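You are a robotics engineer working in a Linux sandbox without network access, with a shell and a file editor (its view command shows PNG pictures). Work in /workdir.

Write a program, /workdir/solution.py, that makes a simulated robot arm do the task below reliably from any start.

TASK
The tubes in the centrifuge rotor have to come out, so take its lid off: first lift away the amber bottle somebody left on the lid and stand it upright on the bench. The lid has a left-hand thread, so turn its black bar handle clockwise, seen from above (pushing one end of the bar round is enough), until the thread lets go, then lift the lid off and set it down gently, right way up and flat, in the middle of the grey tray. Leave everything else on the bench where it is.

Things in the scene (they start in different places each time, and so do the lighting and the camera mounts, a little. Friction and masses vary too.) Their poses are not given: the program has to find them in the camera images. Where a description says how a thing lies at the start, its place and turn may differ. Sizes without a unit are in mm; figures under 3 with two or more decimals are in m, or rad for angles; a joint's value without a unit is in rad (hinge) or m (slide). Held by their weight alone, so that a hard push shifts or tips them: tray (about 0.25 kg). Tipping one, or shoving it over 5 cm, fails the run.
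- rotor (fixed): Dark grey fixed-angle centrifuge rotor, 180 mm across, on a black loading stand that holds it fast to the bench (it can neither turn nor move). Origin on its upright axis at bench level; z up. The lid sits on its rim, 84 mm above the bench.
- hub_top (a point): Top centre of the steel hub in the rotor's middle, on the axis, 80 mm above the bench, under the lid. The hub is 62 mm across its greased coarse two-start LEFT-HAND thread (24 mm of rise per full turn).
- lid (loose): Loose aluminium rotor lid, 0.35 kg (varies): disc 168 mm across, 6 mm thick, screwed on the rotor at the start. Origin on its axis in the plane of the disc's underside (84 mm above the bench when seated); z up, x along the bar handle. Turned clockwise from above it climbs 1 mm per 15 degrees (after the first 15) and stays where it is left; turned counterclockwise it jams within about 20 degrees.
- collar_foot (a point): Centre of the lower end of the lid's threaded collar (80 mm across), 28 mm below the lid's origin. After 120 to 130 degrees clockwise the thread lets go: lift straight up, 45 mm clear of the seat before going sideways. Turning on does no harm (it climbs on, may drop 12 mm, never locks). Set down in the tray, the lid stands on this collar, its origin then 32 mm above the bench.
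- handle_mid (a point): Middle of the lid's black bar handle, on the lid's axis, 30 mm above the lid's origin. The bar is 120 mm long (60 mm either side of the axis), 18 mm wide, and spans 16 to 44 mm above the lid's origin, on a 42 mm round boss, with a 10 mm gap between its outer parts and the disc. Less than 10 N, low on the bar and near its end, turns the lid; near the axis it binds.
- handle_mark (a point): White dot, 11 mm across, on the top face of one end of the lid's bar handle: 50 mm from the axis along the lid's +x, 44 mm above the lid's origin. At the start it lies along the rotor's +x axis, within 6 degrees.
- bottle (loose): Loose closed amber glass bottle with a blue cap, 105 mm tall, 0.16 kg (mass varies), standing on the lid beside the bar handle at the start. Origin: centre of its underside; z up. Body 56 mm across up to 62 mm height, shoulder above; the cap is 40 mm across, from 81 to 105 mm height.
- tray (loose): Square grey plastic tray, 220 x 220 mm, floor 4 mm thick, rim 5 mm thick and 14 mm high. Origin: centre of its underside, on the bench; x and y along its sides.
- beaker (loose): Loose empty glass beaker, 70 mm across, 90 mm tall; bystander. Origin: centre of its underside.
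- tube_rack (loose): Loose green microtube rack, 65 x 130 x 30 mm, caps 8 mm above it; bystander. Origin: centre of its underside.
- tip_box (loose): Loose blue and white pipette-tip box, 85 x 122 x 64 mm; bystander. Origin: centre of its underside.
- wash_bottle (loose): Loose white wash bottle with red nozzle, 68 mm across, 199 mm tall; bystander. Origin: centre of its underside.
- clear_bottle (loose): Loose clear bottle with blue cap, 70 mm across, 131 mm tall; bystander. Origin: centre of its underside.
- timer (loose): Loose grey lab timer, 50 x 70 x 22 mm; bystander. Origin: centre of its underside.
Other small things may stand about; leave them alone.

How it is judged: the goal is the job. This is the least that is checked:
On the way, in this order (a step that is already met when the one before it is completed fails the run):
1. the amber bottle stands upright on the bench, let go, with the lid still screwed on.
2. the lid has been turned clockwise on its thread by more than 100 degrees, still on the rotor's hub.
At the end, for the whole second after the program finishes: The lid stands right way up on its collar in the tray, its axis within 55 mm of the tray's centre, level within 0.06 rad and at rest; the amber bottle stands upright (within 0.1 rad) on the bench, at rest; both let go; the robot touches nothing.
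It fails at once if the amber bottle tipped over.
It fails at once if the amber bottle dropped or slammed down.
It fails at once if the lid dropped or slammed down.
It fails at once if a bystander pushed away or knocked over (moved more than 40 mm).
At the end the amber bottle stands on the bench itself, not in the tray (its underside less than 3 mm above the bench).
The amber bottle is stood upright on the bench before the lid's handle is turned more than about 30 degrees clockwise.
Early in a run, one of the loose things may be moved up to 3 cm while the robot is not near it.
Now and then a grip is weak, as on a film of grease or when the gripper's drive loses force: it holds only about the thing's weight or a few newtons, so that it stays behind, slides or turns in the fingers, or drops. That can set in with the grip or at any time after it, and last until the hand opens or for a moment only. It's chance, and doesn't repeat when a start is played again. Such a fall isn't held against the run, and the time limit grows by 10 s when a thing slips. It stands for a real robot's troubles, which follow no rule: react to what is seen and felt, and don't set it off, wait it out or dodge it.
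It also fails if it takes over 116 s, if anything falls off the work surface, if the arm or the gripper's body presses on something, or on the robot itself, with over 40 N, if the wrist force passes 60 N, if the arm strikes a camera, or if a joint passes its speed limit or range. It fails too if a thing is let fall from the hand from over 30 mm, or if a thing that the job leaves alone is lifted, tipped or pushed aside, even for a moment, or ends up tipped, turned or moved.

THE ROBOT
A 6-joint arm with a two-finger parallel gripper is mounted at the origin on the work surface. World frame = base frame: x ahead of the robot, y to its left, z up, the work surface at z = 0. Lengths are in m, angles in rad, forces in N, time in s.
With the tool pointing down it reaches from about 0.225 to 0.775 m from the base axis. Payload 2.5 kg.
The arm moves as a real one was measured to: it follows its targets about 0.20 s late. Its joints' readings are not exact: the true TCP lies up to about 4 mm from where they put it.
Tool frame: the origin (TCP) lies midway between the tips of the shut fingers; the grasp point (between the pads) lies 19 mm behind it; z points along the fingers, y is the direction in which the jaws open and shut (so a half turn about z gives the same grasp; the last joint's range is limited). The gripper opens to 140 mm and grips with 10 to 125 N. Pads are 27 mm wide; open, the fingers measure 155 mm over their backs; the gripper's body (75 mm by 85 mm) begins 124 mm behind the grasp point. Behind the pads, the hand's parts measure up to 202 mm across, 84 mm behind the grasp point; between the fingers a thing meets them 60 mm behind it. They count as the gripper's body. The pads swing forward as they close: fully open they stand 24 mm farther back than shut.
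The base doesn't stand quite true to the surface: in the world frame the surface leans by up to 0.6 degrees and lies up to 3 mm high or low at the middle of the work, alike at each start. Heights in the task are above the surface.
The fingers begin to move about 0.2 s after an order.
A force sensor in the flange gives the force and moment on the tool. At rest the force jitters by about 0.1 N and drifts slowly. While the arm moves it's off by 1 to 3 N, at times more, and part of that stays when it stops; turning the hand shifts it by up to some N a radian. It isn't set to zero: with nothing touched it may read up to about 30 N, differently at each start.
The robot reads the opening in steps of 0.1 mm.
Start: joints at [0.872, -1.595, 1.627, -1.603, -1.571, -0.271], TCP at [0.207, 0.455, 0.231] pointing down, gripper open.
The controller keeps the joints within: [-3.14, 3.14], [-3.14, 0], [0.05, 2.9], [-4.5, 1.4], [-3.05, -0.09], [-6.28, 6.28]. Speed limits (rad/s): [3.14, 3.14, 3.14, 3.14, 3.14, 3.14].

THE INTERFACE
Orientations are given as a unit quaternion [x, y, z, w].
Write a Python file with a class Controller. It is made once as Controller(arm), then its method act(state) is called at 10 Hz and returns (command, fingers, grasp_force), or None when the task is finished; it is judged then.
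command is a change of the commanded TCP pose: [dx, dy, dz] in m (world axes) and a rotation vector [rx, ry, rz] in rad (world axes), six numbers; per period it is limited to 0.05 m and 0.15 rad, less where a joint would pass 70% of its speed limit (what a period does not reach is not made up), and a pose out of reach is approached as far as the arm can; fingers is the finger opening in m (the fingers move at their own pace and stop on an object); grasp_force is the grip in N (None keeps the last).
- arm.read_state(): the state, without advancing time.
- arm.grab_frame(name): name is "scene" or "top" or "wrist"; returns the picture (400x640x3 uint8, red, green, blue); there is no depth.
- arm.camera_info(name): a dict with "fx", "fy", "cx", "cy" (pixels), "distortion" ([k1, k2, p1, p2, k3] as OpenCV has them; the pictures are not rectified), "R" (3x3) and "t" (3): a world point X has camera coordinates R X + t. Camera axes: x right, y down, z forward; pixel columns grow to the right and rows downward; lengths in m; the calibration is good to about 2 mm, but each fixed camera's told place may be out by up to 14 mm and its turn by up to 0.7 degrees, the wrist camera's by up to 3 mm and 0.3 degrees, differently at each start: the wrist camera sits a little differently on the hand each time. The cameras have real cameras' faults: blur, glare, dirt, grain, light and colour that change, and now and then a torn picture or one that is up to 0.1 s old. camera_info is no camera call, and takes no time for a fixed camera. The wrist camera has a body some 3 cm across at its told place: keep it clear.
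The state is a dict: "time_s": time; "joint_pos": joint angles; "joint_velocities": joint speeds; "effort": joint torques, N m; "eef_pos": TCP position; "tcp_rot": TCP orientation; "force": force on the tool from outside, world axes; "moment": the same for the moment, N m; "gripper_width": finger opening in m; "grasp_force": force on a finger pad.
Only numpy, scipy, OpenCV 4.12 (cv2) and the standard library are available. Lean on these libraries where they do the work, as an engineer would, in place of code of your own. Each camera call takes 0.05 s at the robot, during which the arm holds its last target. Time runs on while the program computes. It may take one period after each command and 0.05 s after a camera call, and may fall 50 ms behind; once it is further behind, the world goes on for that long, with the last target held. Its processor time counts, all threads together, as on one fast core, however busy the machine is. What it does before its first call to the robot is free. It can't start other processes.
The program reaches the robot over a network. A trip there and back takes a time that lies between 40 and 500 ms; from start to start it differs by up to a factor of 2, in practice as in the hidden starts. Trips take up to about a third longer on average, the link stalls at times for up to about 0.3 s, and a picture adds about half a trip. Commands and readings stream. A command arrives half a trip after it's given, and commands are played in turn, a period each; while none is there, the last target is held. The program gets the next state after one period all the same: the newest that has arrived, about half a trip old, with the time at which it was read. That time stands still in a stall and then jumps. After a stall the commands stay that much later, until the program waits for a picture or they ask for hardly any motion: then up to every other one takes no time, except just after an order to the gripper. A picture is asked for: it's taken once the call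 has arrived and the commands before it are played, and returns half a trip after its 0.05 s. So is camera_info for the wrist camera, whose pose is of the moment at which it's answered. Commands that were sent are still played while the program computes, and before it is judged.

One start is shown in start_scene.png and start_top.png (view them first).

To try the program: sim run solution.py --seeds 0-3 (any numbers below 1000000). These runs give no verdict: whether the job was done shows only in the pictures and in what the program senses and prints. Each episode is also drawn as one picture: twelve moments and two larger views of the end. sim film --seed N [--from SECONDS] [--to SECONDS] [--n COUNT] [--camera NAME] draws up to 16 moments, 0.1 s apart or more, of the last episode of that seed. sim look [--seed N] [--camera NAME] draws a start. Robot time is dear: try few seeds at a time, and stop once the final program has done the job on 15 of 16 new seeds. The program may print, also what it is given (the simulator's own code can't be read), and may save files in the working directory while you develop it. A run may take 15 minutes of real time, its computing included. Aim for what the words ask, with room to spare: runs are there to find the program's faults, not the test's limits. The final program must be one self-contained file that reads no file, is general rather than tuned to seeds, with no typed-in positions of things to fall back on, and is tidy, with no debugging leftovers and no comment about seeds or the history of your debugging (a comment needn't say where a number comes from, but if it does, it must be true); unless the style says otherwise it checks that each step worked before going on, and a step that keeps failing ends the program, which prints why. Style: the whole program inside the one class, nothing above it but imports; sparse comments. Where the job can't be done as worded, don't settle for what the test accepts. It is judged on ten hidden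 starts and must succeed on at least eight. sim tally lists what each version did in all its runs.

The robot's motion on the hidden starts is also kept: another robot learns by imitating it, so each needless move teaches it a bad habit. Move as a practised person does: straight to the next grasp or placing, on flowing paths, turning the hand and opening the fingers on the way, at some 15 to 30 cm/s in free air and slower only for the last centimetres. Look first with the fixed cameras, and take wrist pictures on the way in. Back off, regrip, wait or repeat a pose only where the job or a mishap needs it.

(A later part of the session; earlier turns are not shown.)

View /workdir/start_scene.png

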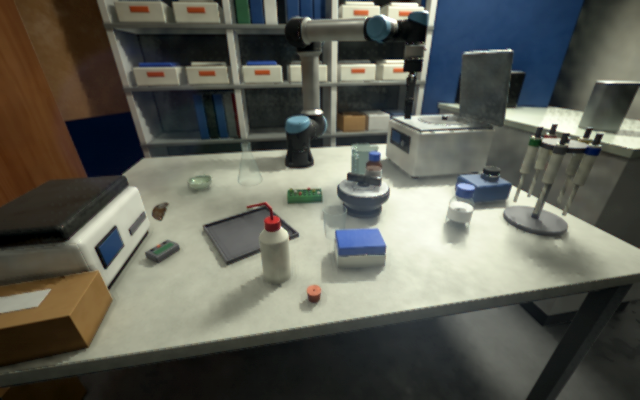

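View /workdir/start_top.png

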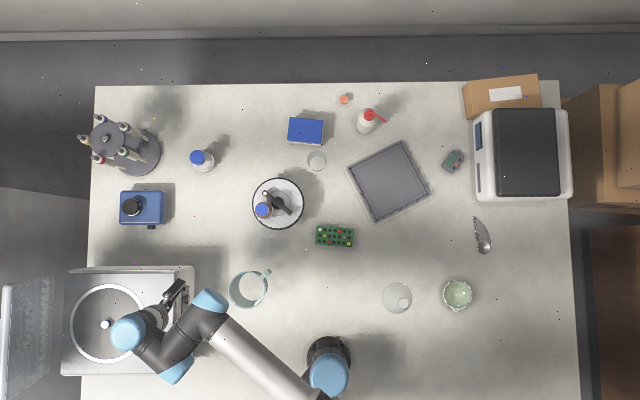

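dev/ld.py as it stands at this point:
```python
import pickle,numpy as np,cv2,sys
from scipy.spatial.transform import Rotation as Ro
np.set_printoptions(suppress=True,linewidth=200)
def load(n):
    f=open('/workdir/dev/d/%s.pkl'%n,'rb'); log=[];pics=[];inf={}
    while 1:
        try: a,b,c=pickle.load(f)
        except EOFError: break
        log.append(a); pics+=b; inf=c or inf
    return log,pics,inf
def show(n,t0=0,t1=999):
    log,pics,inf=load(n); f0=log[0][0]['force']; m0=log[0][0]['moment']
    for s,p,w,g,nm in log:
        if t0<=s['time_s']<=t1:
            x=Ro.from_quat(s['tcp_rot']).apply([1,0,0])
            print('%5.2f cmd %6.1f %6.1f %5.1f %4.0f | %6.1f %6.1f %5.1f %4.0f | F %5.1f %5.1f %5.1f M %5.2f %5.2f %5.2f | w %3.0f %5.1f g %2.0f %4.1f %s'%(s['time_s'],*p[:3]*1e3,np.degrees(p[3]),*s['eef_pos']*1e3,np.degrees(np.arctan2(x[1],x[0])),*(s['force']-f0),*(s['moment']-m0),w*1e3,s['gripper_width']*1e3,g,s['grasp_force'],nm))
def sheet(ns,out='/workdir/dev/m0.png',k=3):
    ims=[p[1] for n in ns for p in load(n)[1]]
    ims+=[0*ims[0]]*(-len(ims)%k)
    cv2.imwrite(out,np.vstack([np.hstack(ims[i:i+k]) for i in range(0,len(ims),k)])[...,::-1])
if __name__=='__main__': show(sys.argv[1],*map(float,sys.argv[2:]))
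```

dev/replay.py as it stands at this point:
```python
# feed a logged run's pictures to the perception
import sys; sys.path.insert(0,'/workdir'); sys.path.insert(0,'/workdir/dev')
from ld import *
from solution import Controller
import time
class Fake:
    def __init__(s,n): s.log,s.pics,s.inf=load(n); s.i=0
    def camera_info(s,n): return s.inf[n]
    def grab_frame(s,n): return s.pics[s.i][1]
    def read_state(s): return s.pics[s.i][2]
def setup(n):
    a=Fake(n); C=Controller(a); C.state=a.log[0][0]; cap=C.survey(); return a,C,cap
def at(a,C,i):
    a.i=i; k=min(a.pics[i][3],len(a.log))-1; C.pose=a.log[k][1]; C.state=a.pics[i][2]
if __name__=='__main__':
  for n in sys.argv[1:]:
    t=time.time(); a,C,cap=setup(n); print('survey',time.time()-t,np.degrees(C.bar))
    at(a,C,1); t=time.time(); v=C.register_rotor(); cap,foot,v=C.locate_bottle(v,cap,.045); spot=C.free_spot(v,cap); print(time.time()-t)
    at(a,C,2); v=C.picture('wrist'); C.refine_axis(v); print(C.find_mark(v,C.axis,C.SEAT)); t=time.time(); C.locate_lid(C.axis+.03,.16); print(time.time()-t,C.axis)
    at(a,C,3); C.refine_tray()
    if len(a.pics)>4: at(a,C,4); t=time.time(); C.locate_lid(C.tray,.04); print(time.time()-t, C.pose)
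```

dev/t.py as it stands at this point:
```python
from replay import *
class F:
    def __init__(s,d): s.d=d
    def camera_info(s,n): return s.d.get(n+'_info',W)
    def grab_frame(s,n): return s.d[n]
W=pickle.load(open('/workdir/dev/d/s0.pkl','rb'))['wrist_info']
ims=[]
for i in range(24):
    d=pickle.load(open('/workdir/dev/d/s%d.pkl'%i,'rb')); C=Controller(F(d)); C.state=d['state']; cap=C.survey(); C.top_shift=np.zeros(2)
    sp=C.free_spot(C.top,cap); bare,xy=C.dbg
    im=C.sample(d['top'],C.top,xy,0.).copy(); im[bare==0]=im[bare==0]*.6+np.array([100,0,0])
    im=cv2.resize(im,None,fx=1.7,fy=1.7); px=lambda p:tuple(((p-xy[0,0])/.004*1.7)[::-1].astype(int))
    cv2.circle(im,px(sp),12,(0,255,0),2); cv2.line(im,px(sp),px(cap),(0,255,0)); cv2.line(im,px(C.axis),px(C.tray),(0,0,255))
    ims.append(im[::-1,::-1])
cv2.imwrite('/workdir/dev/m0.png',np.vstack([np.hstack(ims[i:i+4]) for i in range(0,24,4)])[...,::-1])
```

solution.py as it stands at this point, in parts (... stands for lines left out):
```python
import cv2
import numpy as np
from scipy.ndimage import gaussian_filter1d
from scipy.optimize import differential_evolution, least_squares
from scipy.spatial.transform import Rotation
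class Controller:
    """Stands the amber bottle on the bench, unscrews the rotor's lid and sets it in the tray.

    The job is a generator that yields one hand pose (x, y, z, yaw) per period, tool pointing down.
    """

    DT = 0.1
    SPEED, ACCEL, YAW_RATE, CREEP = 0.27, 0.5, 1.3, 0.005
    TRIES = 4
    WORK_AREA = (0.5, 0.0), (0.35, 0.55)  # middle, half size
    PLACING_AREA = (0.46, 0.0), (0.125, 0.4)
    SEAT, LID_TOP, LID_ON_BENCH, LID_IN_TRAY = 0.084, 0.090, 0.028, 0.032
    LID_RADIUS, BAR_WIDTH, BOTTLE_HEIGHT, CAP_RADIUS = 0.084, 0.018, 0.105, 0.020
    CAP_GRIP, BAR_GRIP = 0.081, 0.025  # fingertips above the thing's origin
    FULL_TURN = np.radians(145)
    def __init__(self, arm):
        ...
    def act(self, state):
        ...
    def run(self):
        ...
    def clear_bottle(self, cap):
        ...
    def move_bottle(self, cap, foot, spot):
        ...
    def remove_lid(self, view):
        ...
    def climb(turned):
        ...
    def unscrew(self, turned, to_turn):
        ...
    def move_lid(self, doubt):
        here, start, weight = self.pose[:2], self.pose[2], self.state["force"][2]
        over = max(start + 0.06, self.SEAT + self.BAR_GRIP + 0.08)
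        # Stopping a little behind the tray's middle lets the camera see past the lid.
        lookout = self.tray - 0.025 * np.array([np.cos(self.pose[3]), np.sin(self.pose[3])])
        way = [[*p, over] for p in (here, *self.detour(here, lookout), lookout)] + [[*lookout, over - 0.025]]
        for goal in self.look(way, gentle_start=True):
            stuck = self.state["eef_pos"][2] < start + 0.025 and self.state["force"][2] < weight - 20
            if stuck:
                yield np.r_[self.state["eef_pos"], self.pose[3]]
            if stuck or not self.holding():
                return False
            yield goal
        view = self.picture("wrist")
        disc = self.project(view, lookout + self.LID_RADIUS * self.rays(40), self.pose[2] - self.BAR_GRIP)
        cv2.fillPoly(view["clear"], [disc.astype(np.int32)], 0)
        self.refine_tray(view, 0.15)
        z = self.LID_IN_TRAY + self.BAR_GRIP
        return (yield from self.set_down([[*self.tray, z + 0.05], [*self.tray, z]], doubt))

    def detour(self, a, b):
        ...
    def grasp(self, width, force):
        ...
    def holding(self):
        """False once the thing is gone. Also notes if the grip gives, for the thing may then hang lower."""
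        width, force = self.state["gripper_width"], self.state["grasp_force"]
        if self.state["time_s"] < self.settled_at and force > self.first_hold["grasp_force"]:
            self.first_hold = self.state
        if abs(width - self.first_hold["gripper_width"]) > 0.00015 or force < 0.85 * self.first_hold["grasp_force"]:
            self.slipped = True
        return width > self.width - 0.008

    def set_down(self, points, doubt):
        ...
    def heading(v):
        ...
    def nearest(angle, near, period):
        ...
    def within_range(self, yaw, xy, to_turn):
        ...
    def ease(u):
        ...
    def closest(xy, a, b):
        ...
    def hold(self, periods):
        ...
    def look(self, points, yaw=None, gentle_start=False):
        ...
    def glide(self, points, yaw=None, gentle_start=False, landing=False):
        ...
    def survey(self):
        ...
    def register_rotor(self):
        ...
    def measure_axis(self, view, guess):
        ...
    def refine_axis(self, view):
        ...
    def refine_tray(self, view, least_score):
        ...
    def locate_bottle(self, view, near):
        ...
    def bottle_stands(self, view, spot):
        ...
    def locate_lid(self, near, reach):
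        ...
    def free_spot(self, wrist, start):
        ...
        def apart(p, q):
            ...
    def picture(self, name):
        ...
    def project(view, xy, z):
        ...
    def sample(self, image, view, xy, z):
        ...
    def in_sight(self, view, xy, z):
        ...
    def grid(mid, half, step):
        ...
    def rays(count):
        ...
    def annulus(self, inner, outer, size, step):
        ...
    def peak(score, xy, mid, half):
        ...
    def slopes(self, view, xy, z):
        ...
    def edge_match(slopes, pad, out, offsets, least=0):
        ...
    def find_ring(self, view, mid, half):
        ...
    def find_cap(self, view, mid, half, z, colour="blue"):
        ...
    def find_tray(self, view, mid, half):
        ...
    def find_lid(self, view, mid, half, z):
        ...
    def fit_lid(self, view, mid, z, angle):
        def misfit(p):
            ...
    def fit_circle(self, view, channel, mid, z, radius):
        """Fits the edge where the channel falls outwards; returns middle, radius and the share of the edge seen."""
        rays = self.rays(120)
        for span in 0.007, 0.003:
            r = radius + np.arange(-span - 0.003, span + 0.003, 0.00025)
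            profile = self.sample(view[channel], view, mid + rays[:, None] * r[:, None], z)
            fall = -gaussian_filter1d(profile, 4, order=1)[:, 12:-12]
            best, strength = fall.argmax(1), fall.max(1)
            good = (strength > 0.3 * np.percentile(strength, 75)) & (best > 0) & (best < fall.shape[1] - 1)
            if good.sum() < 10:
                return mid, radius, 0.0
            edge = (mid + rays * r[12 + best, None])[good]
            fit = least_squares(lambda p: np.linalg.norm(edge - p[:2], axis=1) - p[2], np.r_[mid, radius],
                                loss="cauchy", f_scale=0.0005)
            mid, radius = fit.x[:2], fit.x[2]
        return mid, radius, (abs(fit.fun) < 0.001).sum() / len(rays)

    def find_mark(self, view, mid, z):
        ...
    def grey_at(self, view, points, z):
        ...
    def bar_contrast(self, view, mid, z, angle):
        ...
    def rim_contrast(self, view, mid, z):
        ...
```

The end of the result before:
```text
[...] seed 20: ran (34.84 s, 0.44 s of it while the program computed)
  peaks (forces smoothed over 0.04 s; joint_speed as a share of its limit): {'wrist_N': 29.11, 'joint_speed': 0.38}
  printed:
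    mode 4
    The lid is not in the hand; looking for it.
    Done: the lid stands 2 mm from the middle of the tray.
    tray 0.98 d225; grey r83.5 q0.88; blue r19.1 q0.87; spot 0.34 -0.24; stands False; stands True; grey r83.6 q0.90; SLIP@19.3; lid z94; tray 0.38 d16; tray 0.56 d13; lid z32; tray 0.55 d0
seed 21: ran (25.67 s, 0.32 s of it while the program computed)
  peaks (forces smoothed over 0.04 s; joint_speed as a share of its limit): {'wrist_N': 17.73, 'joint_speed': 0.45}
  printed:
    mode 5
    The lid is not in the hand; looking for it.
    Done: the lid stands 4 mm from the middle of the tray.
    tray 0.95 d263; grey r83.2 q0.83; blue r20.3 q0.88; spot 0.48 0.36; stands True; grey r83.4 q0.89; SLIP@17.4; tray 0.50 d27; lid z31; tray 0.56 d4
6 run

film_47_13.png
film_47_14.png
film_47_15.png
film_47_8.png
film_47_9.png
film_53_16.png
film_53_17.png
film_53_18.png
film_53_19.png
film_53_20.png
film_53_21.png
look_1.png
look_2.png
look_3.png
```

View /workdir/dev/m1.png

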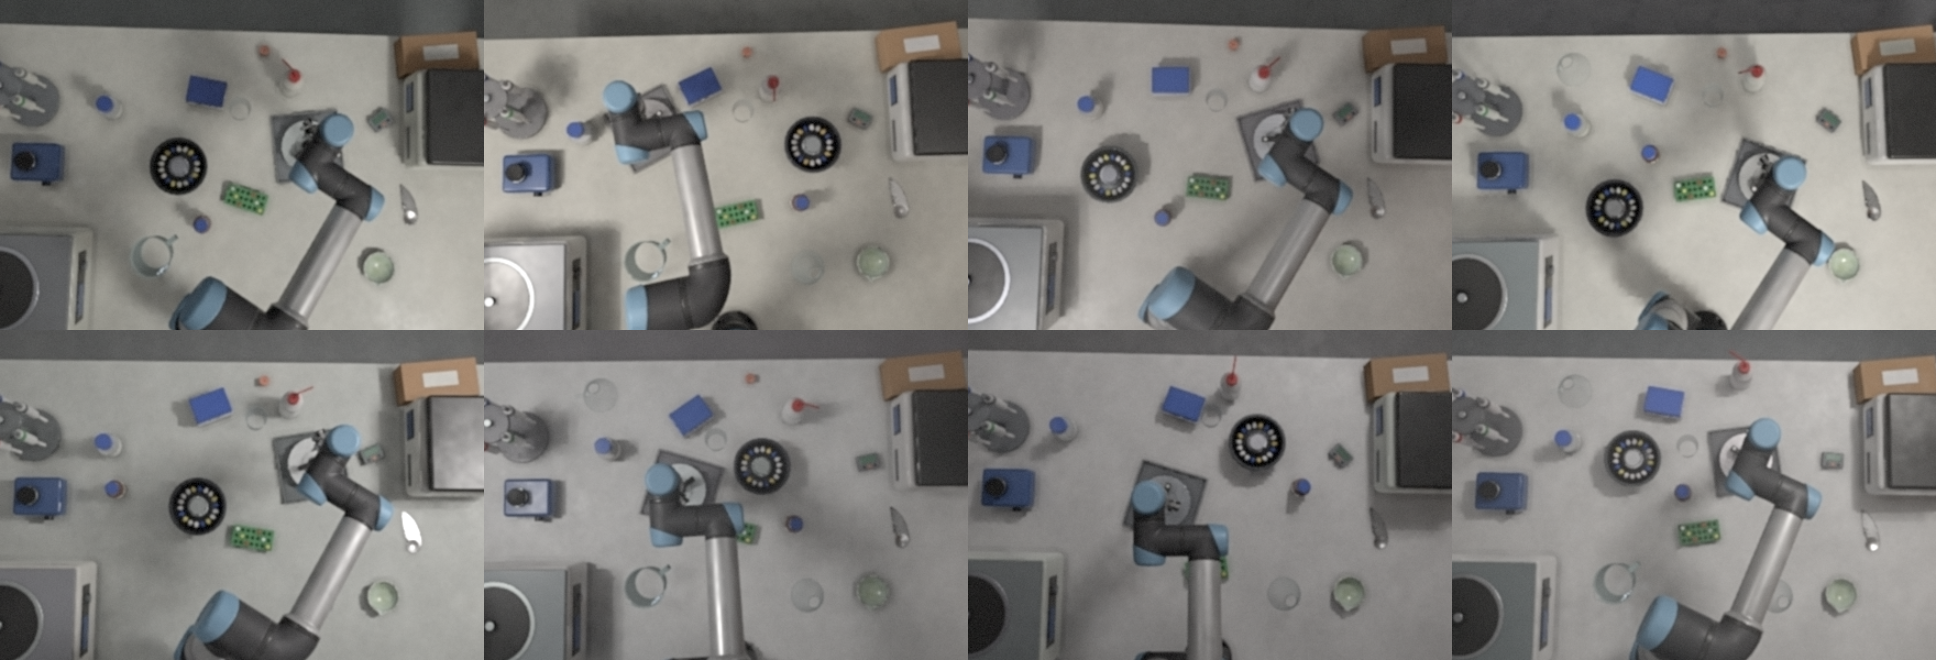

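```bash
cd /workdir; python3 dev/ld.py g18 7.5 | cut -c1-150; python3 dev/ld.py g16 5.5 7.2 | cut -c1-150;python3 dev/ld.py g16 10.5 12.4 | cut -c1-150; python3 dev/ld.py g21 16 18.5 | cut -c1-150; python3 -c "
import sys; sys.path.insert(0,'dev')
from ld import *
ims=[load('g16')[1][-1][1],load('g17')[1][-1][1]]
cv2.imwrite('dev/m0.png',np.hstack(ims)[...,::-1])"; sim film --seed 17 --from 7.3 --to 9 --n 16 --camera wrist
```

View /workdir/dev/m0.png

```text
 7.58 cmd  476.2 -372.6 230.5  -79 |  488.3 -386.4 171.8  -79 | F   3.5  -0.9  -1.6 M  0.03 -0.03 -0.33 | w   0  39.0 g 12 14.5 clear_bottle/move_bott
 7.68 cmd  463.6 -358.1 231.0  -79 |  488.2 -386.4 175.0  -79 | F   3.7  -0.8  -1.3 M  0.03 -0.03 -0.33 | w   0  39.0 g 12 14.5 clear_bottle/move_bott
 7.76 cmd  447.7 -339.9 231.0  -79 |  488.3 -386.4 180.0  -79 | F   4.4  -1.1  -1.7 M  0.03 -0.03 -0.36 | w   0  39.0 g 12 14.5 clear_bottle/move_bott
 7.88 cmd  430.1 -319.7 231.0  -79 |  488.3 -386.4 193.8  -79 | F   4.6  -0.6  -1.5 M -0.01 -0.06 -0.34 | w   0  39.0 g 12 14.5 clear_bottle/move_bott
 7.98 cmd  412.4 -299.5 231.0  -79 |  487.1 -385.2 207.5  -79 | F   4.6  -1.3  -2.0 M -0.07 -0.10 -0.33 | w   0  39.0 g 12 14.5 clear_bottle/move_bott
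 8.06 cmd  394.8 -279.4 231.0  -79 |  484.4 -382.1 216.6  -79 | F   5.8  -1.7  -0.9 M -0.06 -0.12 -0.36 | w   0  39.0 g 12 14.5 clear_bottle/move_bott
 8.18 cmd  377.2 -259.2 231.0  -79 |  475.9 -372.3 225.8  -79 | F   4.8  -0.8  -0.0 M -0.07 -0.12 -0.35 | w   0  39.0 g 12 14.5 clear_bottle/move_bott
 8.28 cmd  361.2 -240.9 231.0  -79 |  464.4 -359.1 229.2  -79 | F   4.1  -1.3  -0.5 M -0.03 -0.11 -0.36 | w   0  39.0 g 12 14.5 clear_bottle/move_bott
 8.38 cmd  348.4 -226.3 230.6  -79 |  449.8 -342.5 230.8  -79 | F   4.5  -1.2  -1.7 M -0.03 -0.07 -0.35 | w   0  39.0 g 12 14.5 clear_bottle/move_bott
 8.47 cmd  339.9 -216.4 224.3  -79 |  433.5 -323.7 231.5  -79 | F   4.9  -2.0  -2.8 M  0.01 -0.05 -0.35 | w   0  39.0 g 12 14.5 clear_bottle/move_bott
 8.56 cmd  336.2 -212.2 210.6  -79 |  419.2 -307.4 231.9  -79 | F   4.5  -1.1  -1.1 M  0.04 -0.04 -0.35 | w   0  39.0 g 12 14.5 clear_bottle/move_bott
 8.68 cmd  336.0 -212.0 190.8  -79 |  397.4 -282.4 232.1  -79 | F   3.1  -0.9  -0.9 M  0.05 -0.02 -0.33 | w   0  39.0 g 12 14.5 clear_bottle/move_bott
 8.78 cmd  336.0 -212.0 166.0  -79 |  381.7 -264.5 232.1  -79 | F   3.8   0.4  -2.2 M  0.06  0.03 -0.36 | w   0  39.0 g 12 14.5 clear_bottle/move_bott
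 8.88 cmd  336.0 -212.0 142.1  -79 |  365.0 -245.3 231.8  -79 | F   4.4  -1.1  -3.4 M  0.12  0.06 -0.36 | w   0  39.0 g 12 14.5 clear_bottle/move_bott
 8.98 cmd  336.0 -212.0 123.1  -79 |  352.6 -231.0 229.4  -79 | F   4.4  -0.3  -0.5 M  0.15  0.07 -0.35 | w   0  39.0 g 12 14.5 clear_bottle/move_bott
 9.07 cmd  336.0 -212.0 109.0  -79 |  344.5 -221.8 223.0  -79 | F   3.5   0.1   0.2 M  0.15  0.09 -0.37 | w   0  39.0 g 12 14.5 clear_bottle/move_bott
 9.18 cmd  336.0 -212.0  99.6  -79 |  339.5 -216.0 209.2  -79 | F   3.1  -0.1  -1.2 M  0.13  0.04 -0.34 | w   0  39.0 g 12 14.5 clear_bottle/move_bott
 9.28 cmd  336.0 -212.0  93.6  -79 |  337.7 -213.9 190.5  -79 | F   4.2  -0.5  -1.1 M  0.08 -0.01 -0.34 | w   0  39.0 g 12 14.5 clear_bottle/move_bott
 9.38 cmd  336.0 -212.0  89.7  -79 |  337.0 -213.2 170.4  -79 | F   4.0  -0.6  -0.8 M  0.05 -0.02 -0.34 | w   0  39.0 g 12 14.5 clear_bottle/move_bott
 9.48 cmd  336.0 -212.0  87.3  -79 |  336.6 -212.8 146.8  -79 | F   3.2  -0.0  -0.9 M  0.07 -0.05 -0.34 | w   0  39.0 g 12 14.5 clear_bottle/move_bott
 9.58 cmd  336.0 -212.0  85.7  -79 |  336.4 -212.5 128.2  -79 | F   4.1  -1.3  -1.0 M  0.02 -0.02 -0.34 | w   0  39.0 g 12 14.5 clear_bottle/move_bott
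 9.68 cmd  336.0 -212.0  84.7  -79 |  336.2 -212.2 113.7  -79 | F   4.5  -0.4  -1.5 M  0.04 -0.03 -0.33 | w   0  39.0 g 12 14.5 clear_bottle/move_bott
 5.58 cmd  598.0 -148.9 171.0   23 |  597.9 -149.6 189.6   24 | F  -2.1   0.5  -0.3 M  0.04  0.19 -0.03 | w   0  90.0 g 12  0.0 clear_bottle/move_bott
 5.67 cmd  598.0 -148.9 171.0   23 |  597.9 -149.2 180.6   24 | F  -2.0   0.9  -0.4 M  0.03  0.19 -0.03 | w   0  90.0 g 12  0.0 clear_bottle/move_bott
 5.78 cmd  598.0 -148.9 171.0   23 |  597.9 -149.0 175.1   23 | F  -2.9  -0.1   0.1 M -0.00  0.21 -0.04 | w   0  90.0 g 12  0.0 clear_bottle/move_bott
 5.87 cmd  598.0 -148.9 171.0   23 |  597.9 -149.0 172.7   23 | F  -2.3   0.5  -0.7 M  0.03  0.20 -0.04 | w   0  90.0 g 12  0.0 clear_bottle/move_bott
 5.97 cmd  598.0 -148.9 171.0   23 |  597.9 -148.9 171.6   23 | F  -2.2   1.0  -0.3 M  0.04  0.19 -0.04 | w   0  67.6 g 12  0.0 clear_bottle/move_bott
 6.08 cmd  598.0 -148.9 171.0   23 |  598.0 -148.9 171.2   23 | F  -1.8   0.7  -0.1 M  0.05  0.18 -0.04 | w   0  42.7 g 12  0.0 clear_bottle/move_bott
 6.18 cmd  598.0 -148.9 173.4   23 |  598.1 -149.0 171.3   23 | F  -2.5   0.9   2.2 M  0.14  0.31 -0.04 | w   0  39.1 g 12 13.6 clear_bottle/move_bott
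 6.26 cmd  598.0 -148.9 180.6   23 |  598.1 -149.0 171.3   23 | F  -2.3   1.1   2.8 M  0.16  0.34 -0.04 | w   0  39.1 g 12 13.6 clear_bottle/move_bott
 6.38 cmd  598.0 -148.9 192.5   23 |  598.0 -149.0 171.1   23 | F  -1.6   0.4   0.8 M  0.02  0.11 -0.04 | w   0  39.4 g 12  7.7 clear_bottle/move_bott
 6.47 cmd  597.9 -149.0 209.1   23 |  598.0 -149.0 171.1   23 | F  -2.0   0.3  -0.2 M  0.01  0.13 -0.04 | w   0  39.5 g 12  6.1 clear_bottle/move_bott
 6.58 cmd  596.0 -153.5 223.3   23 |  597.9 -148.9 171.9   23 | F  -2.4   0.8  -1.1 M  0.03  0.17 -0.05 | w   0  39.5 g 12  5.9 clear_bottle/move_bott
 6.68 cmd  591.3 -164.6 230.2   23 |  597.9 -148.9 175.8   23 | F  -1.7   0.2  -1.9 M -0.00  0.16 -0.03 | w   0  39.5 g 12  5.3 clear_bottle/move_bott
 6.78 cmd  584.1 -181.6 231.0   23 |  597.9 -148.9 182.7   23 | F  -2.2  -0.7  -1.8 M  0.03  0.21 -0.04 | w   0  39.5 g 12  4.1 clear_bottle/move_bott
 6.88 cmd  584.1 -181.6 231.0   23 |  598.0 -149.2 195.5   23 | F  -1.4   0.2  -0.6 M  0.07  0.16 -0.04 | w   0  27.3 g 12  0.0 clear_bottle/move_bott
 6.98 cmd  584.1 -181.6 233.2   23 |  597.3 -151.2 209.1   24 | F  -1.6   1.0   0.6 M  0.11  0.15 -0.03 | w  90   0.2 g 12  0.0 clear_bottle/look/glid
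 7.07 cmd  584.1 -181.6 239.7   23 |  595.4 -156.0 218.8   24 | F  -1.9   1.6  -0.2 M  0.15  0.15 -0.04 | w  90   0.0 g 12  0.0 clear_bottle/look/glid
 7.17 cmd  585.4 -178.7 247.0   23 |  590.7 -167.2 226.3   24 | F  -2.3   0.4  -0.1 M -0.04  0.22 -0.04 | w  90   0.0 g 12  0.0 clear_bottle/look/glid
10.54 cmd  575.1 -202.7 231.0   23 |  598.0 -148.6 195.4   23 | F  -2.0  -0.1  -2.1 M  0.09  0.16 -0.03 | w   0  39.0 g 12 14.4 clear_bottle/move_bott
10.64 cmd  564.8 -226.9 231.0   23 |  597.4 -150.6 209.1   24 | F  -1.2   1.0  -0.9 M  0.13  0.13 -0.03 | w   0  39.0 g 12 14.4 clear_bottle/move_bott
10.74 cmd  554.6 -251.3 231.0   23 |  594.9 -156.6 220.2   24 | F  -1.9   1.6  -0.1 M  0.16  0.14 -0.03 | w   0  39.0 g 12 14.5 clear_bottle/move_bott
10.82 cmd  544.3 -275.6 231.0   23 |  591.3 -165.2 225.8   24 | F  -2.6   1.8   0.3 M  0.17  0.15 -0.04 | w   0  39.0 g 12 14.5 clear_bottle/move_bott
10.94 cmd  534.1 -299.8 231.0   23 |  583.7 -183.4 229.2   24 | F  -2.7   2.8   0.6 M  0.15  0.16 -0.04 | w   0  39.0 g 12 14.5 clear_bottle/move_bott
11.04 cmd  525.1 -320.9 231.0   23 |  575.2 -203.7 230.3   24 | F  -2.9  -0.3  -2.4 M  0.11  0.19 -0.05 | w   0  39.0 g 12 14.5 clear_bottle/move_bott
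11.13 cmd  518.1 -337.5 229.9   23 |  566.6 -224.5 230.7   24 | F  -2.9   1.0  -1.0 M  0.06  0.16 -0.02 | w   0  39.0 g 12 14.5 clear_bottle/move_bott
11.24 cmd  513.7 -348.1 222.4   23 |  555.8 -250.1 230.8   24 | F  -2.7   1.8   0.1 M  0.02  0.21 -0.04 | w   0  39.0 g 12 14.5 clear_bottle/move_bott
11.33 cmd  512.0 -352.0 207.6   23 |  546.5 -272.1 230.9   24 | F  -0.9   2.1  -3.5 M  0.03  0.21 -0.04 | w   0  39.0 g 12 14.4 clear_bottle/move_bott
11.44 cmd  512.0 -352.0 187.2   23 |  536.0 -297.0 230.9   23 | F  -2.2   1.0  -2.5 M -0.03  0.22 -0.04 | w   0  39.0 g 12 14.4 clear_bottle/move_bott
11.54 cmd  512.0 -352.0 162.3   23 |  527.4 -317.3 230.5   23 | F  -1.1   0.6   0.6 M -0.07  0.23 -0.04 | w   0  51.7 g 12  0.0 clear_bottle/move_bott
11.62 cmd  512.0 -352.0 139.4   23 |  521.5 -331.0 228.1   23 | F  -2.0  -0.4  -0.2 M -0.08  0.22 -0.03 | w   0  37.9 g 12  0.0 clear_bottle/move_bott
11.74 cmd  512.0 -352.0 184.4   23 |  516.0 -343.7 219.0   23 | F  -2.1  -0.9   1.1 M -0.08  0.22 -0.02 | w   0   8.8 g 12  0.0 clear_bottle/move_bott
11.83 cmd  512.0 -352.0 186.6   23 |  514.0 -348.8 206.3   23 | F  -1.6  -0.7   1.5 M -0.07  0.23 -0.04 | w  90   0.0 g 12  0.0 clear_bottle/look/glid
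11.93 cmd  512.0 -352.0 193.4   23 |  513.1 -351.1 189.0   23 | F  -2.1   1.5   0.7 M  0.01  0.21 -0.05 | w  90   0.0 g 12  0.0 clear_bottle/look/glid
12.04 cmd  512.0 -352.0 204.7   23 |  512.5 -351.9 164.5   23 | F  -3.5   0.5  -3.2 M -0.02  0.22 -0.05 | w  90   0.0 g 12  0.0 clear_bottle/look/glid
12.13 cmd  512.0 -352.0 220.4   23 |  511.8 -351.6 163.7   23 | F  -2.5   0.1  -2.7 M  0.04  0.21 -0.06 | w  90   0.0 g 12  0.0 clear_bottle/look/glid
12.24 cmd  512.0 -351.9 234.8   23 |  512.3 -352.3 176.7   23 | F  -2.8   1.1   1.0 M  0.01  0.20 -0.04 | w  90   0.0 g 12  0.0 clear_bottle/look/glid
12.34 cmd  512.3 -351.5 244.7   23 |  512.2 -352.2 185.3   23 | F  -2.9   0.3   0.1 M  0.04  0.23 -0.06 | w  90  18.1 g 12  0.0 clear_bottle/look/glid
16.07 cmd  530.7  169.7 116.7  -92 |  530.7  169.9 114.6  -61 | F  -0.8   0.2  -0.2 M  0.44 -0.00  0.49 | w   0  17.3 g 15 14.4 remove_lid/unscrew
16.18 cmd  530.7  169.7 117.0  -96 |  530.7  169.9 115.1  -68 | F  -0.5   0.3  -1.7 M  0.45 -0.13  0.52 | w   0  17.3 g 15 14.4 remove_lid/unscrew
16.27 cmd  530.7  169.7 117.2  -99 |  530.7  169.9 115.5  -73 | F  -0.0   0.2  -1.9 M  0.45 -0.17  0.51 | w   0  17.3 g 15 14.4 remove_lid/unscrew
16.38 cmd  530.7  169.7 117.4 -102 |  530.7  169.9 115.9  -79 | F  -0.1  -0.5  -0.9 M  0.35 -0.14  0.54 | w   0  17.3 g 15 14.4 remove_lid/unscrew
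16.47 cmd  530.7  169.7 117.6 -104 |  530.7  169.9 116.2  -84 | F  -0.6  -0.9  -0.6 M  0.35 -0.18  0.53 | w   0  17.3 g 15 14.4 remove_lid/unscrew
16.58 cmd  530.7  169.7 117.6 -106 |  530.7  169.9 116.6  -90 | F  -0.6  -1.3  -0.9 M  0.35 -0.13  0.54 | w   0  17.3 g 15 14.4 remove_lid/unscrew
16.68 cmd  530.7  169.7 117.7 -106 |  530.7  169.9 116.9  -94 | F  -0.3  -0.3  -0.0 M  0.29 -0.06  0.53 | w   0  17.3 g 15 14.4 remove_lid/unscrew
16.76 cmd  530.7  169.7 118.6 -106 |  530.7  169.9 117.1  -97 | F  -1.5  -0.9  -0.1 M  0.27 -0.07  0.53 | w   0  17.3 g 15 14.4 remove_lid/move_lid
16.88 cmd  530.7  169.7 120.6 -106 |  530.7  169.8 117.3 -100 | F  -1.5  -0.4  -0.1 M  0.27 -0.10  0.54 | w   0  17.3 g 15 14.4 remove_lid/move_lid
16.98 cmd  530.7  169.7 123.7 -106 |  530.7  169.8 117.5 -103 | F  -0.4  -0.1  -0.3 M  0.26 -0.07  0.53 | w   0  17.3 g 15 14.4 remove_lid/move_lid
17.07 cmd  530.7  169.7 128.3 -106 |  530.7  169.8 117.6 -104 | F  -1.0   0.3  -0.3 M  0.28 -0.07  0.53 | w   0  17.3 g 15 14.4 remove_lid/move_lid
17.18 cmd  530.7  169.7 135.1 -106 |  530.6  169.8 117.7 -105 | F  -0.9  -0.5  -1.1 M  0.16 -0.12  0.52 | w   0  17.3 g 15 14.3 remove_lid/move_lid
17.28 cmd  530.7  169.7 145.2 -106 |  530.6  169.7 118.5 -106 | F  -1.3  -0.9  -1.4 M  0.02 -0.02  0.51 | w   0  17.3 g 15 14.0 remove_lid/move_lid
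17.38 cmd  530.7  169.7 159.6 -106 |  530.5  169.7 120.1 -106 | F  -1.5  -1.5  -5.2 M -0.04  0.04  0.48 | w   0  17.1 g 15 15.6 remove_lid/move_lid
17.48 cmd  531.4  167.9 176.1 -106 |  530.3  169.7 122.3 -106 | F  -0.8  -1.0  -5.2 M -0.02  0.04  0.48 | w   0  17.1 g 15 15.6 remove_lid/move_lid
17.57 cmd  534.5  159.6 186.0 -106 |  530.3  169.7 125.8 -106 | F  -0.6  -1.1  -4.9 M -0.02  0.03  0.48 | w   0  17.1 g 15 15.6 remove_lid/move_lid
17.68 cmd  540.1  144.8 189.0 -106 |  530.4  169.7 132.7 -106 | F  -0.8  -1.0  -5.0 M -0.02  0.04  0.47 | w   0  17.1 g 15 15.6 remove_lid/move_lid
17.77 cmd  547.4  125.1 189.0 -106 |  530.4  169.7 139.9 -106 | F  -1.4  -2.3  -5.1 M  0.00  0.02  0.47 | w   0  17.1 g 15 15.6 remove_lid/move_lid
17.88 cmd  556.3  101.4 189.0 -106 |  530.7  169.4 153.9 -106 | F  -1.8  -0.8  -4.3 M  0.02  0.03  0.49 | w   0  17.1 g 15 15.6 remove_lid/move_lid
17.98 cmd  565.5   77.0 189.0 -106 |  531.7  167.3 167.6 -106 | F  -0.3  -0.6  -3.5 M  0.13  0.05  0.47 | w   0  17.1 g 15 15.6 remove_lid/move_lid
18.05 cmd  574.7   52.5 189.0 -106 |  533.2  163.6 175.4 -106 | F  -0.8   0.1  -2.4 M  0.20  0.09  0.48 | w   0  17.1 g 15 15.6 remove_lid/move_lid
18.17 cmd  583.9   28.1 189.0 -106 |  537.8  151.4 183.8 -106 | F  -2.5   1.2  -3.4 M  0.18  0.07  0.49 | w   0  17.1 g 15 15.6 remove_lid/move_lid
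18.27 cmd  593.0    3.6 189.0 -106 |  544.5  133.8 187.0 -106 | F  -1.7   0.9  -3.4 M  0.15  0.07  0.48 | w   0  17.1 g 15 15.6 remove_lid/move_lid
18.38 cmd  602.2  -20.9 189.0 -106 |  552.3  113.3 188.0 -106 | F  -0.8  -0.2  -4.6 M  0.07  0.05  0.48 | w   0  17.1 g 15 15.6 remove_lid/move_lid
18.48 cmd  611.4  -45.3 189.0 -106 |  561.0   90.4 188.4 -106 | F  -1.0  -0.2  -3.5 M  0.03  0.05  0.45 | w   0  17.1 g 15 15.6 remove_lid/move_lid
picture: /workdir/pics/part_0_17.png
```

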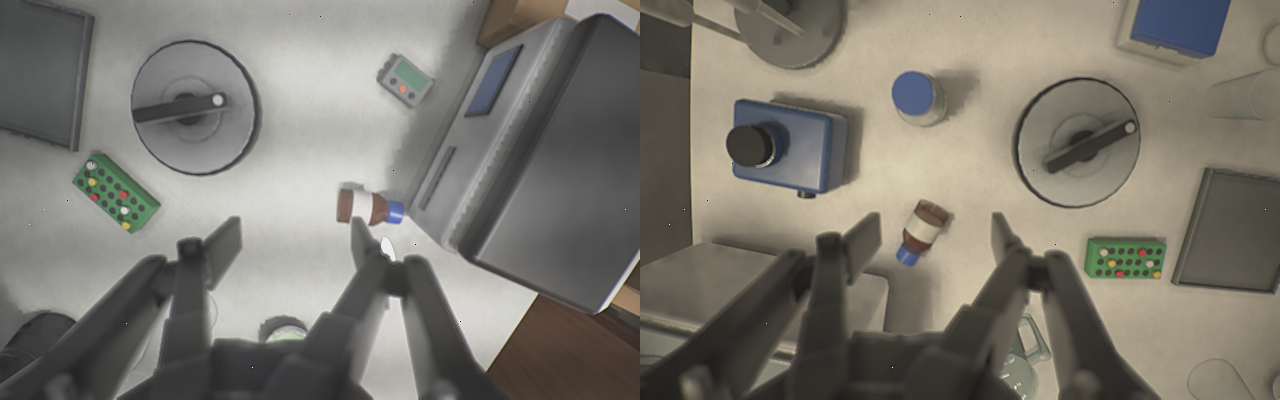

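```bash
cd /workdir; cat > dev/t.py <<'E'
from replay import *
for n in ['f%d'%i for i in range(8,16)]+['g19','g20','g21']:
    a,C,cap=setup(n); i=len(a.pics)-2; at(a,C,i); v=C.picture('wrist'); z=C.pose[2]-C.BAR_GRIP
    out=[]
    for dz in (0,-.006):
        l,zz=C.fit_lid(v,C.pose[:2],z+dz,C.pose[3]); out+=[(zz-z)*1e3,*(l-C.pose[:2])*1e3]
    print(n,np.round(out,1))
E
python3 dev/t.py; cd dev; python3 ld.py g21 12.5 16 | cut -c1-150 | awk 'NR%2'; python3 ld.py g21 20.5 25 | cut -c1-150 | awk 'NR%2'
```

```text
f8 [-2.9 -0.3 -2.2 -2.5 -0.3 -2. ]
f9 [-2.6 -0.8  0.3 -1.7 -0.8  0.2]
f10 [-7.  -3.7 -3.3 -6.9 -3.7 -3. ]
f11 [-2.8  2.4 -2.5 -2.9  2.4 -2.6]
f12 [ 0.4  0.2 -1.2 -0.1  0.2 -0.7]
f13 [-0.7  1.1  0.1  0.2  1.   0.3]
f14 [-1.3  1.5 -1.7 -1.4  1.5 -1.7]
f15 [ 4.  -2.5  1.   4.2 -2.5  0.9]
g19 [-0.6  2.4 -1.8 -0.3  2.2 -1.8]
g20 [-1.   1.8 -0.2 -0.6  1.5 -0.3]
g21 [-2.   0.7  0.2 -2.5  0.5  0.3]
12.57 cmd  530.8  169.6 145.0   39 |  531.7  168.8 199.4   39 | F   0.8   0.0   0.6 M  0.00  0.04  0.07 | w  50  80.0 g 12  0.0 remove_lid/glide
12.77 cmd  530.7  169.7 118.0   39 |  531.7  168.9 191.6   39 | F   1.2   0.6   1.4 M -0.01  0.05  0.06 | w  50  50.1 g 12  0.0 remove_lid/glide
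12.97 cmd  530.7  169.7 109.0   39 |  531.6  169.3 168.0   39 | F   0.2  -0.5   1.2 M  0.01  0.01  0.08 | w  50  50.0 g 12  0.0 remove_lid/glide
13.18 cmd  530.7  169.7 109.0   39 |  531.1  169.7 135.5   39 | F   0.6  -0.4  -0.5 M -0.00  0.01  0.08 | w   0  50.0 g 15  0.0 remove_lid/grasp
13.37 cmd  530.7  169.7 109.0   39 |  530.7  169.7 116.8   39 | F   1.4   0.3  -1.1 M -0.01  0.03  0.06 | w   0  50.0 g 15  0.0 remove_lid/grasp
13.57 cmd  530.7  169.7 109.0   39 |  530.6  169.7 110.1   39 | F   1.1  -0.6   0.3 M  0.01  0.06  0.09 | w   0  40.1 g 15  0.0 remove_lid/grasp
13.78 cmd  530.7  169.7 109.0   37 |  530.8  169.8 109.5   39 | F  -0.4  -0.5   6.0 M  0.09  0.75  0.10 | w   0  17.2 g 15 16.7 remove_lid/unscrew
13.98 cmd  530.7  169.7 109.0   32 |  530.8  169.8 109.2   39 | F   1.3  -0.3   1.8 M  0.12  0.11  0.12 | w   0  17.2 g 15 16.5 remove_lid/unscrew
14.18 cmd  530.7  169.7 109.0   25 |  530.8  169.8 109.2   38 | F   1.9  -0.1   2.2 M  0.01  0.06  0.19 | w   0  17.2 g 15 16.5 remove_lid/unscrew
14.38 cmd  530.7  169.7 109.6   15 |  530.8  169.7 109.1   36 | F   0.7  -0.2   1.7 M  0.00  0.04  0.18 | w   0  17.2 g 15 14.9 remove_lid/unscrew
14.57 cmd  530.7  169.7 110.4    3 |  530.8  169.8 109.1   30 | F   0.5  -0.5   2.5 M  0.03  0.14  0.22 | w   0  17.3 g 15 14.6 remove_lid/unscrew
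14.78 cmd  530.7  169.7 111.2   -9 |  530.6  169.8 109.2   22 | F   0.5  -0.3  -0.5 M  0.05  0.13  0.19 | w   0  17.3 g 15 14.4 remove_lid/unscrew
14.98 cmd  530.7  169.7 112.1  -23 |  530.5  169.8 109.8   11 | F   0.4  -0.1  -0.7 M  0.26  0.15  0.23 | w   0  17.3 g 15 14.4 remove_lid/unscrew
15.17 cmd  530.7  169.7 113.1  -37 |  530.5  169.9 110.5    1 | F  -1.0   0.4  -0.6 M  0.38  0.21  0.28 | w   0  17.3 g 15 14.4 remove_lid/unscrew
15.38 cmd  530.7  169.7 114.0  -51 |  530.5  169.9 111.4  -13 | F  -0.7  -0.5  -1.2 M  0.48  0.15  0.34 | w   0  17.3 g 15 14.4 remove_lid/unscrew
15.57 cmd  530.7  169.7 114.9  -64 |  530.6  169.9 112.3  -27 | F   0.6  -0.2  -0.7 M  0.53  0.15  0.40 | w   0  17.3 g 15 14.4 remove_lid/unscrew
15.78 cmd  530.7  169.7 115.7  -76 |  530.6  170.0 113.3  -41 | F   1.3   0.8  -0.2 M  0.50  0.09  0.45 | w   0  17.3 g 15 14.4 remove_lid/unscrew
15.97 cmd  530.7  169.7 116.4  -87 |  530.6  170.0 114.2  -54 | F  -0.6   1.0  -1.2 M  0.56 -0.03  0.49 | w   0  17.3 g 15 14.4 remove_lid/unscrew
20.50 cmd  668.1 -206.5 147.1 -106 |  666.3 -192.1 163.5 -106 | F  -1.5  -1.6  -4.1 M  0.01  0.01  0.47 | w   0  17.1 g 15 15.6 remove_lid/move_lid/se
20.71 cmd  670.6 -230.8 117.0 -106 |  666.4 -192.4 163.1 -106 | F  -1.4  -1.3  -3.7 M  0.04 -0.00  0.48 | w   0  17.1 g 15 15.6 remove_lid/move_lid/se
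20.90 cmd  671.6 -240.2  86.3 -106 |  667.0 -197.2 157.6 -106 | F  -1.5  -1.6  -2.9 M  0.11  0.00  0.49 | w   0  17.1 g 15 15.6 remove_lid/move_lid/se
21.11 cmd  671.6 -240.2  76.6 -106 |  669.0 -213.6 137.9 -106 | F  -0.3  -0.4  -2.4 M  0.11  0.01  0.48 | w   0  17.1 g 15 15.6 remove_lid/move_lid/se
21.30 cmd  671.6 -240.2  75.6 -106 |  670.8 -232.1 109.0 -106 | F  -0.7  -1.9  -3.9 M -0.13  0.00  0.48 | w   0  17.1 g 15 15.6 remove_lid/move_lid/se
21.49 cmd  671.6 -240.2  74.6 -106 |  671.2 -238.7  84.9 -106 | F  -1.6  -2.1  -0.8 M -0.01  0.01  0.48 | w   0  21.1 g 15  0.0 remove_lid/move_lid/se
21.68 cmd  671.6 -240.2  87.7 -106 |  671.6 -240.0  77.7 -106 | F  -1.6  -1.0   0.4 M  0.02  0.01  0.48 | w   0   3.5 g 15  0.0 remove_lid/move_lid/se
21.88 cmd  671.6 -240.2  87.7 -106 |  671.6 -240.2  75.7 -106 | F  -1.6  -1.4   0.6 M  0.03 -0.01  0.48 | w  90   0.0 g 15  0.0 remove_lid/hold
22.09 cmd  671.6 -240.2  89.8 -106 |  671.5 -240.1  75.8 -106 | F  -0.8  -1.9  -0.7 M  0.02  0.03  0.45 | w  90   0.0 g 15  0.0 remove_lid/look/glide
22.28 cmd  671.6 -240.2 106.7 -106 |  671.8 -240.3  85.1 -106 | F  -1.0  -0.8  -0.6 M -0.01  0.04  0.47 | w  90   2.3 g 15  0.0 remove_lid/look/glide
22.50 cmd  671.6 -240.2 140.6 -106 |  671.6 -240.2  87.6 -106 | F  -0.8  -1.9  -1.0 M  0.00  0.05  0.45 | w  90  55.6 g 15  0.0 remove_lid/look/glide
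22.69 cmd  671.6 -240.2 187.1 -106 |  671.6 -240.2  93.8 -106 | F  -0.6  -1.4  -1.0 M -0.00  0.03  0.48 | w  90  90.0 g 15  0.0 remove_lid/look/glide
22.91 cmd  671.6 -240.2 221.0 -106 |  671.7 -240.3 116.5 -106 | F  -1.6  -1.4  -0.9 M  0.00  0.02  0.48 | w  90  90.0 g 15  0.0 remove_lid/look/glide
23.09 cmd  671.6 -240.2 237.9 -106 |  672.1 -240.5 150.5 -106 | F  -1.6  -1.5   1.1 M  0.00  0.03  0.46 | w  90  90.0 g 15  0.0 remove_lid/look/glide
23.31 cmd  671.6 -240.2 240.0 -106 |  672.3 -240.6 195.4 -106 | F  -1.6  -0.9   0.7 M  0.00  0.04  0.46 | w  90  90.0 g 15  0.0 remove_lid/look/hold
23.50 cmd  671.6 -240.2 240.0 -106 |  672.1 -240.5 223.4 -106 | F  -1.5  -1.5   1.1 M  0.02  0.03  0.47 | w  90  90.0 g 15  0.0 remove_lid/look/hold
```

```bash
cd /workdir; cat > dev/t.py <<'E'
from replay import *
for n in ['f%d'%i for i in range(8,16)]+['g19','g20','g21']:
    a,C,cap=setup(n); W=[i for i,p in enumerate(a.pics) if p[0]=='wrist']
    at(a,C,W[0]); C.register_rotor(); at(a,C,W[1]); v=C.picture('wrist'); t=time.time(); m=C.refine_axis(v); l,z0=C.fit_lid(v,C.axis,C.SEAT,m); t=time.time()-t
    at(a,C,W[-2]); v=C.picture('wrist'); z=C.pose[2]-C.BAR_GRIP
    l,zz=C.fit_lid(v,C.pose[:2],z-.006,C.pose[3])
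    print(n,'seat %.1f hand %.1f diff %.1f  t %.3f'%((z0-C.SEAT)*1e3,(zz-z)*1e3,(zz-z-z0+C.SEAT)*1e3,t))
E
python3 dev/t.py
```

```text
f8 seat 0.1 hand -2.5 diff -2.6  t 0.031
f9 seat -1.9 hand -1.7 diff 0.2  t 0.030
f10 seat -2.6 hand -6.9 diff -4.2  t 0.032
f11 seat -5.0 hand -2.9 diff 2.0  t 0.027
f12 seat -1.9 hand -0.1 diff 1.8  t 0.031
f13 seat -0.3 hand 0.2 diff 0.5  t 0.031
f14 seat 6.4 hand -1.4 diff -7.8  t 0.038
f15 seat -2.6 hand 4.2 diff 6.9  t 0.028
g19 seat -2.5 hand -0.3 diff 2.2  t 0.033
g20 seat -3.1 hand -0.6 diff 2.5  t 0.026
g21 seat 3.1 hand -2.5 diff -5.7  t 0.030
```

```bash
cd /workdir; python3 - <<'E'
s=open('solution.py').read()
s=s.replace("0.27, 0.5, 1.3, 0.005","0.27, 0.5, 1.3, 0.004")
s=s.replace('''        disc = self.project(view, lookout + self.LID_RADIUS * self.rays(40), self.pose[2] - self.BAR_GRIP)
''','''        hanging = self.pose[2] - self.BAR_GRIP
        if self.fit_lid(view, lookout, hanging - 0.008, self.pose[3])[1] < hanging - 0.008:
            self.note_slip()
        disc = self.project(view, lookout + self.LID_RADIUS * self.rays(40), hanging)
''')
s=s.replace('''        """False once the thing is gone. Also notes if the grip gives, for the thing may then hang lower."""
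''','')
s=s.replace('''            self.slipped = True
        return width > self.width - 0.008
''','''            self.note_slip()
        return width > self.width - 0.008

    def note_slip(self):
        """A thing that has slipped may hang lower, so it is set down slowly from higher up."""
        if not self.slipped:
            print("The grip has given way.")
        self.slipped = True
''')
s=s.replace('''            mid, radius = fit.x[:2], fit.x[2]
        return mid''','''            if abs(fit.x[2] - radius) > span:
                return mid, radius, 0.0
            mid, radius = fit.x[:2], fit.x[2]
        return mid''')
open('solution.py','w').write(s)
E
awk 'length>120' solution.py; sim run solution.py --seeds 1000-1007 | grep -v drawn
```

```text
seed 1000: ran (32.94 s, 0.17 s of it while the program computed)
  peaks (forces smoothed over 0.04 s; joint_speed as a share of its limit): {'wrist_N': 20.99, 'joint_speed': 0.39}
  printed:
    The grip has given way.
    Done: the lid stands 6 mm from the middle of the tray.
seed 1001: ran (29.69 s, 0.17 s of it while the program computed)
  peaks (forces smoothed over 0.04 s; joint_speed as a share of its limit): {'wrist_N': 26.8, 'joint_speed': 0.39}
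  printed:
    The grip is not firm; gripping again.
    Done: the lid stands 2 mm from the middle of the tray.
seed 1002: ran (30.22 s, 0.17 s of it while the program computed)
  peaks (forces smoothed over 0.04 s; joint_speed as a share of its limit): {'wrist_N': 24.52, 'joint_speed': 0.47}
  printed:
    Done: the lid stands 1 mm from the middle of the tray.
seed 1003: ran (30.07 s, 0.16 s of it while the program computed)
  peaks (forces smoothed over 0.04 s; joint_speed as a share of its limit): {'wrist_N': 16.03, 'joint_speed': 0.55}
  printed:
    The grip has given way.
    The grip has given way.
    Done: the lid stands 7 mm from the middle of the tray.
seed 1004: ran (27.61 s, 0.23 s of it while the program computed)
  peaks (forces smoothed over 0.04 s; joint_speed as a share of its limit): {'wrist_N': 26.75, 'joint_speed': 0.46}
  printed:
    Done: the lid stands 9 mm from the middle of the tray.
seed 1005: ran (26.15 s, 0.17 s of it while the program computed)
  peaks (forces smoothed over 0.04 s; joint_speed as a share of its limit): {'wrist_N': 14.75, 'joint_speed': 0.48}
  printed:
    Done: the lid stands 4 mm from the middle of the tray.
seed 1006: ran (29.02 s, 0.15 s of it while the program computed)
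  peaks (forces smoothed over 0.04 s; joint_speed as a share of its limit): {'wrist_N': 24.81, 'joint_speed': 0.48}
  printed:
    Done: the lid stands 4 mm from the middle of the tray.
seed 1007: ran (29.13 s, 0.17 s of it while the program computed)
  peaks (forces smoothed over 0.04 s; joint_speed as a share of its limit): {'wrist_N': 33.8, 'joint_speed': 0.48}
  printed:
    Done: the lid stands 2 mm from the middle of the tray.
8 run
```

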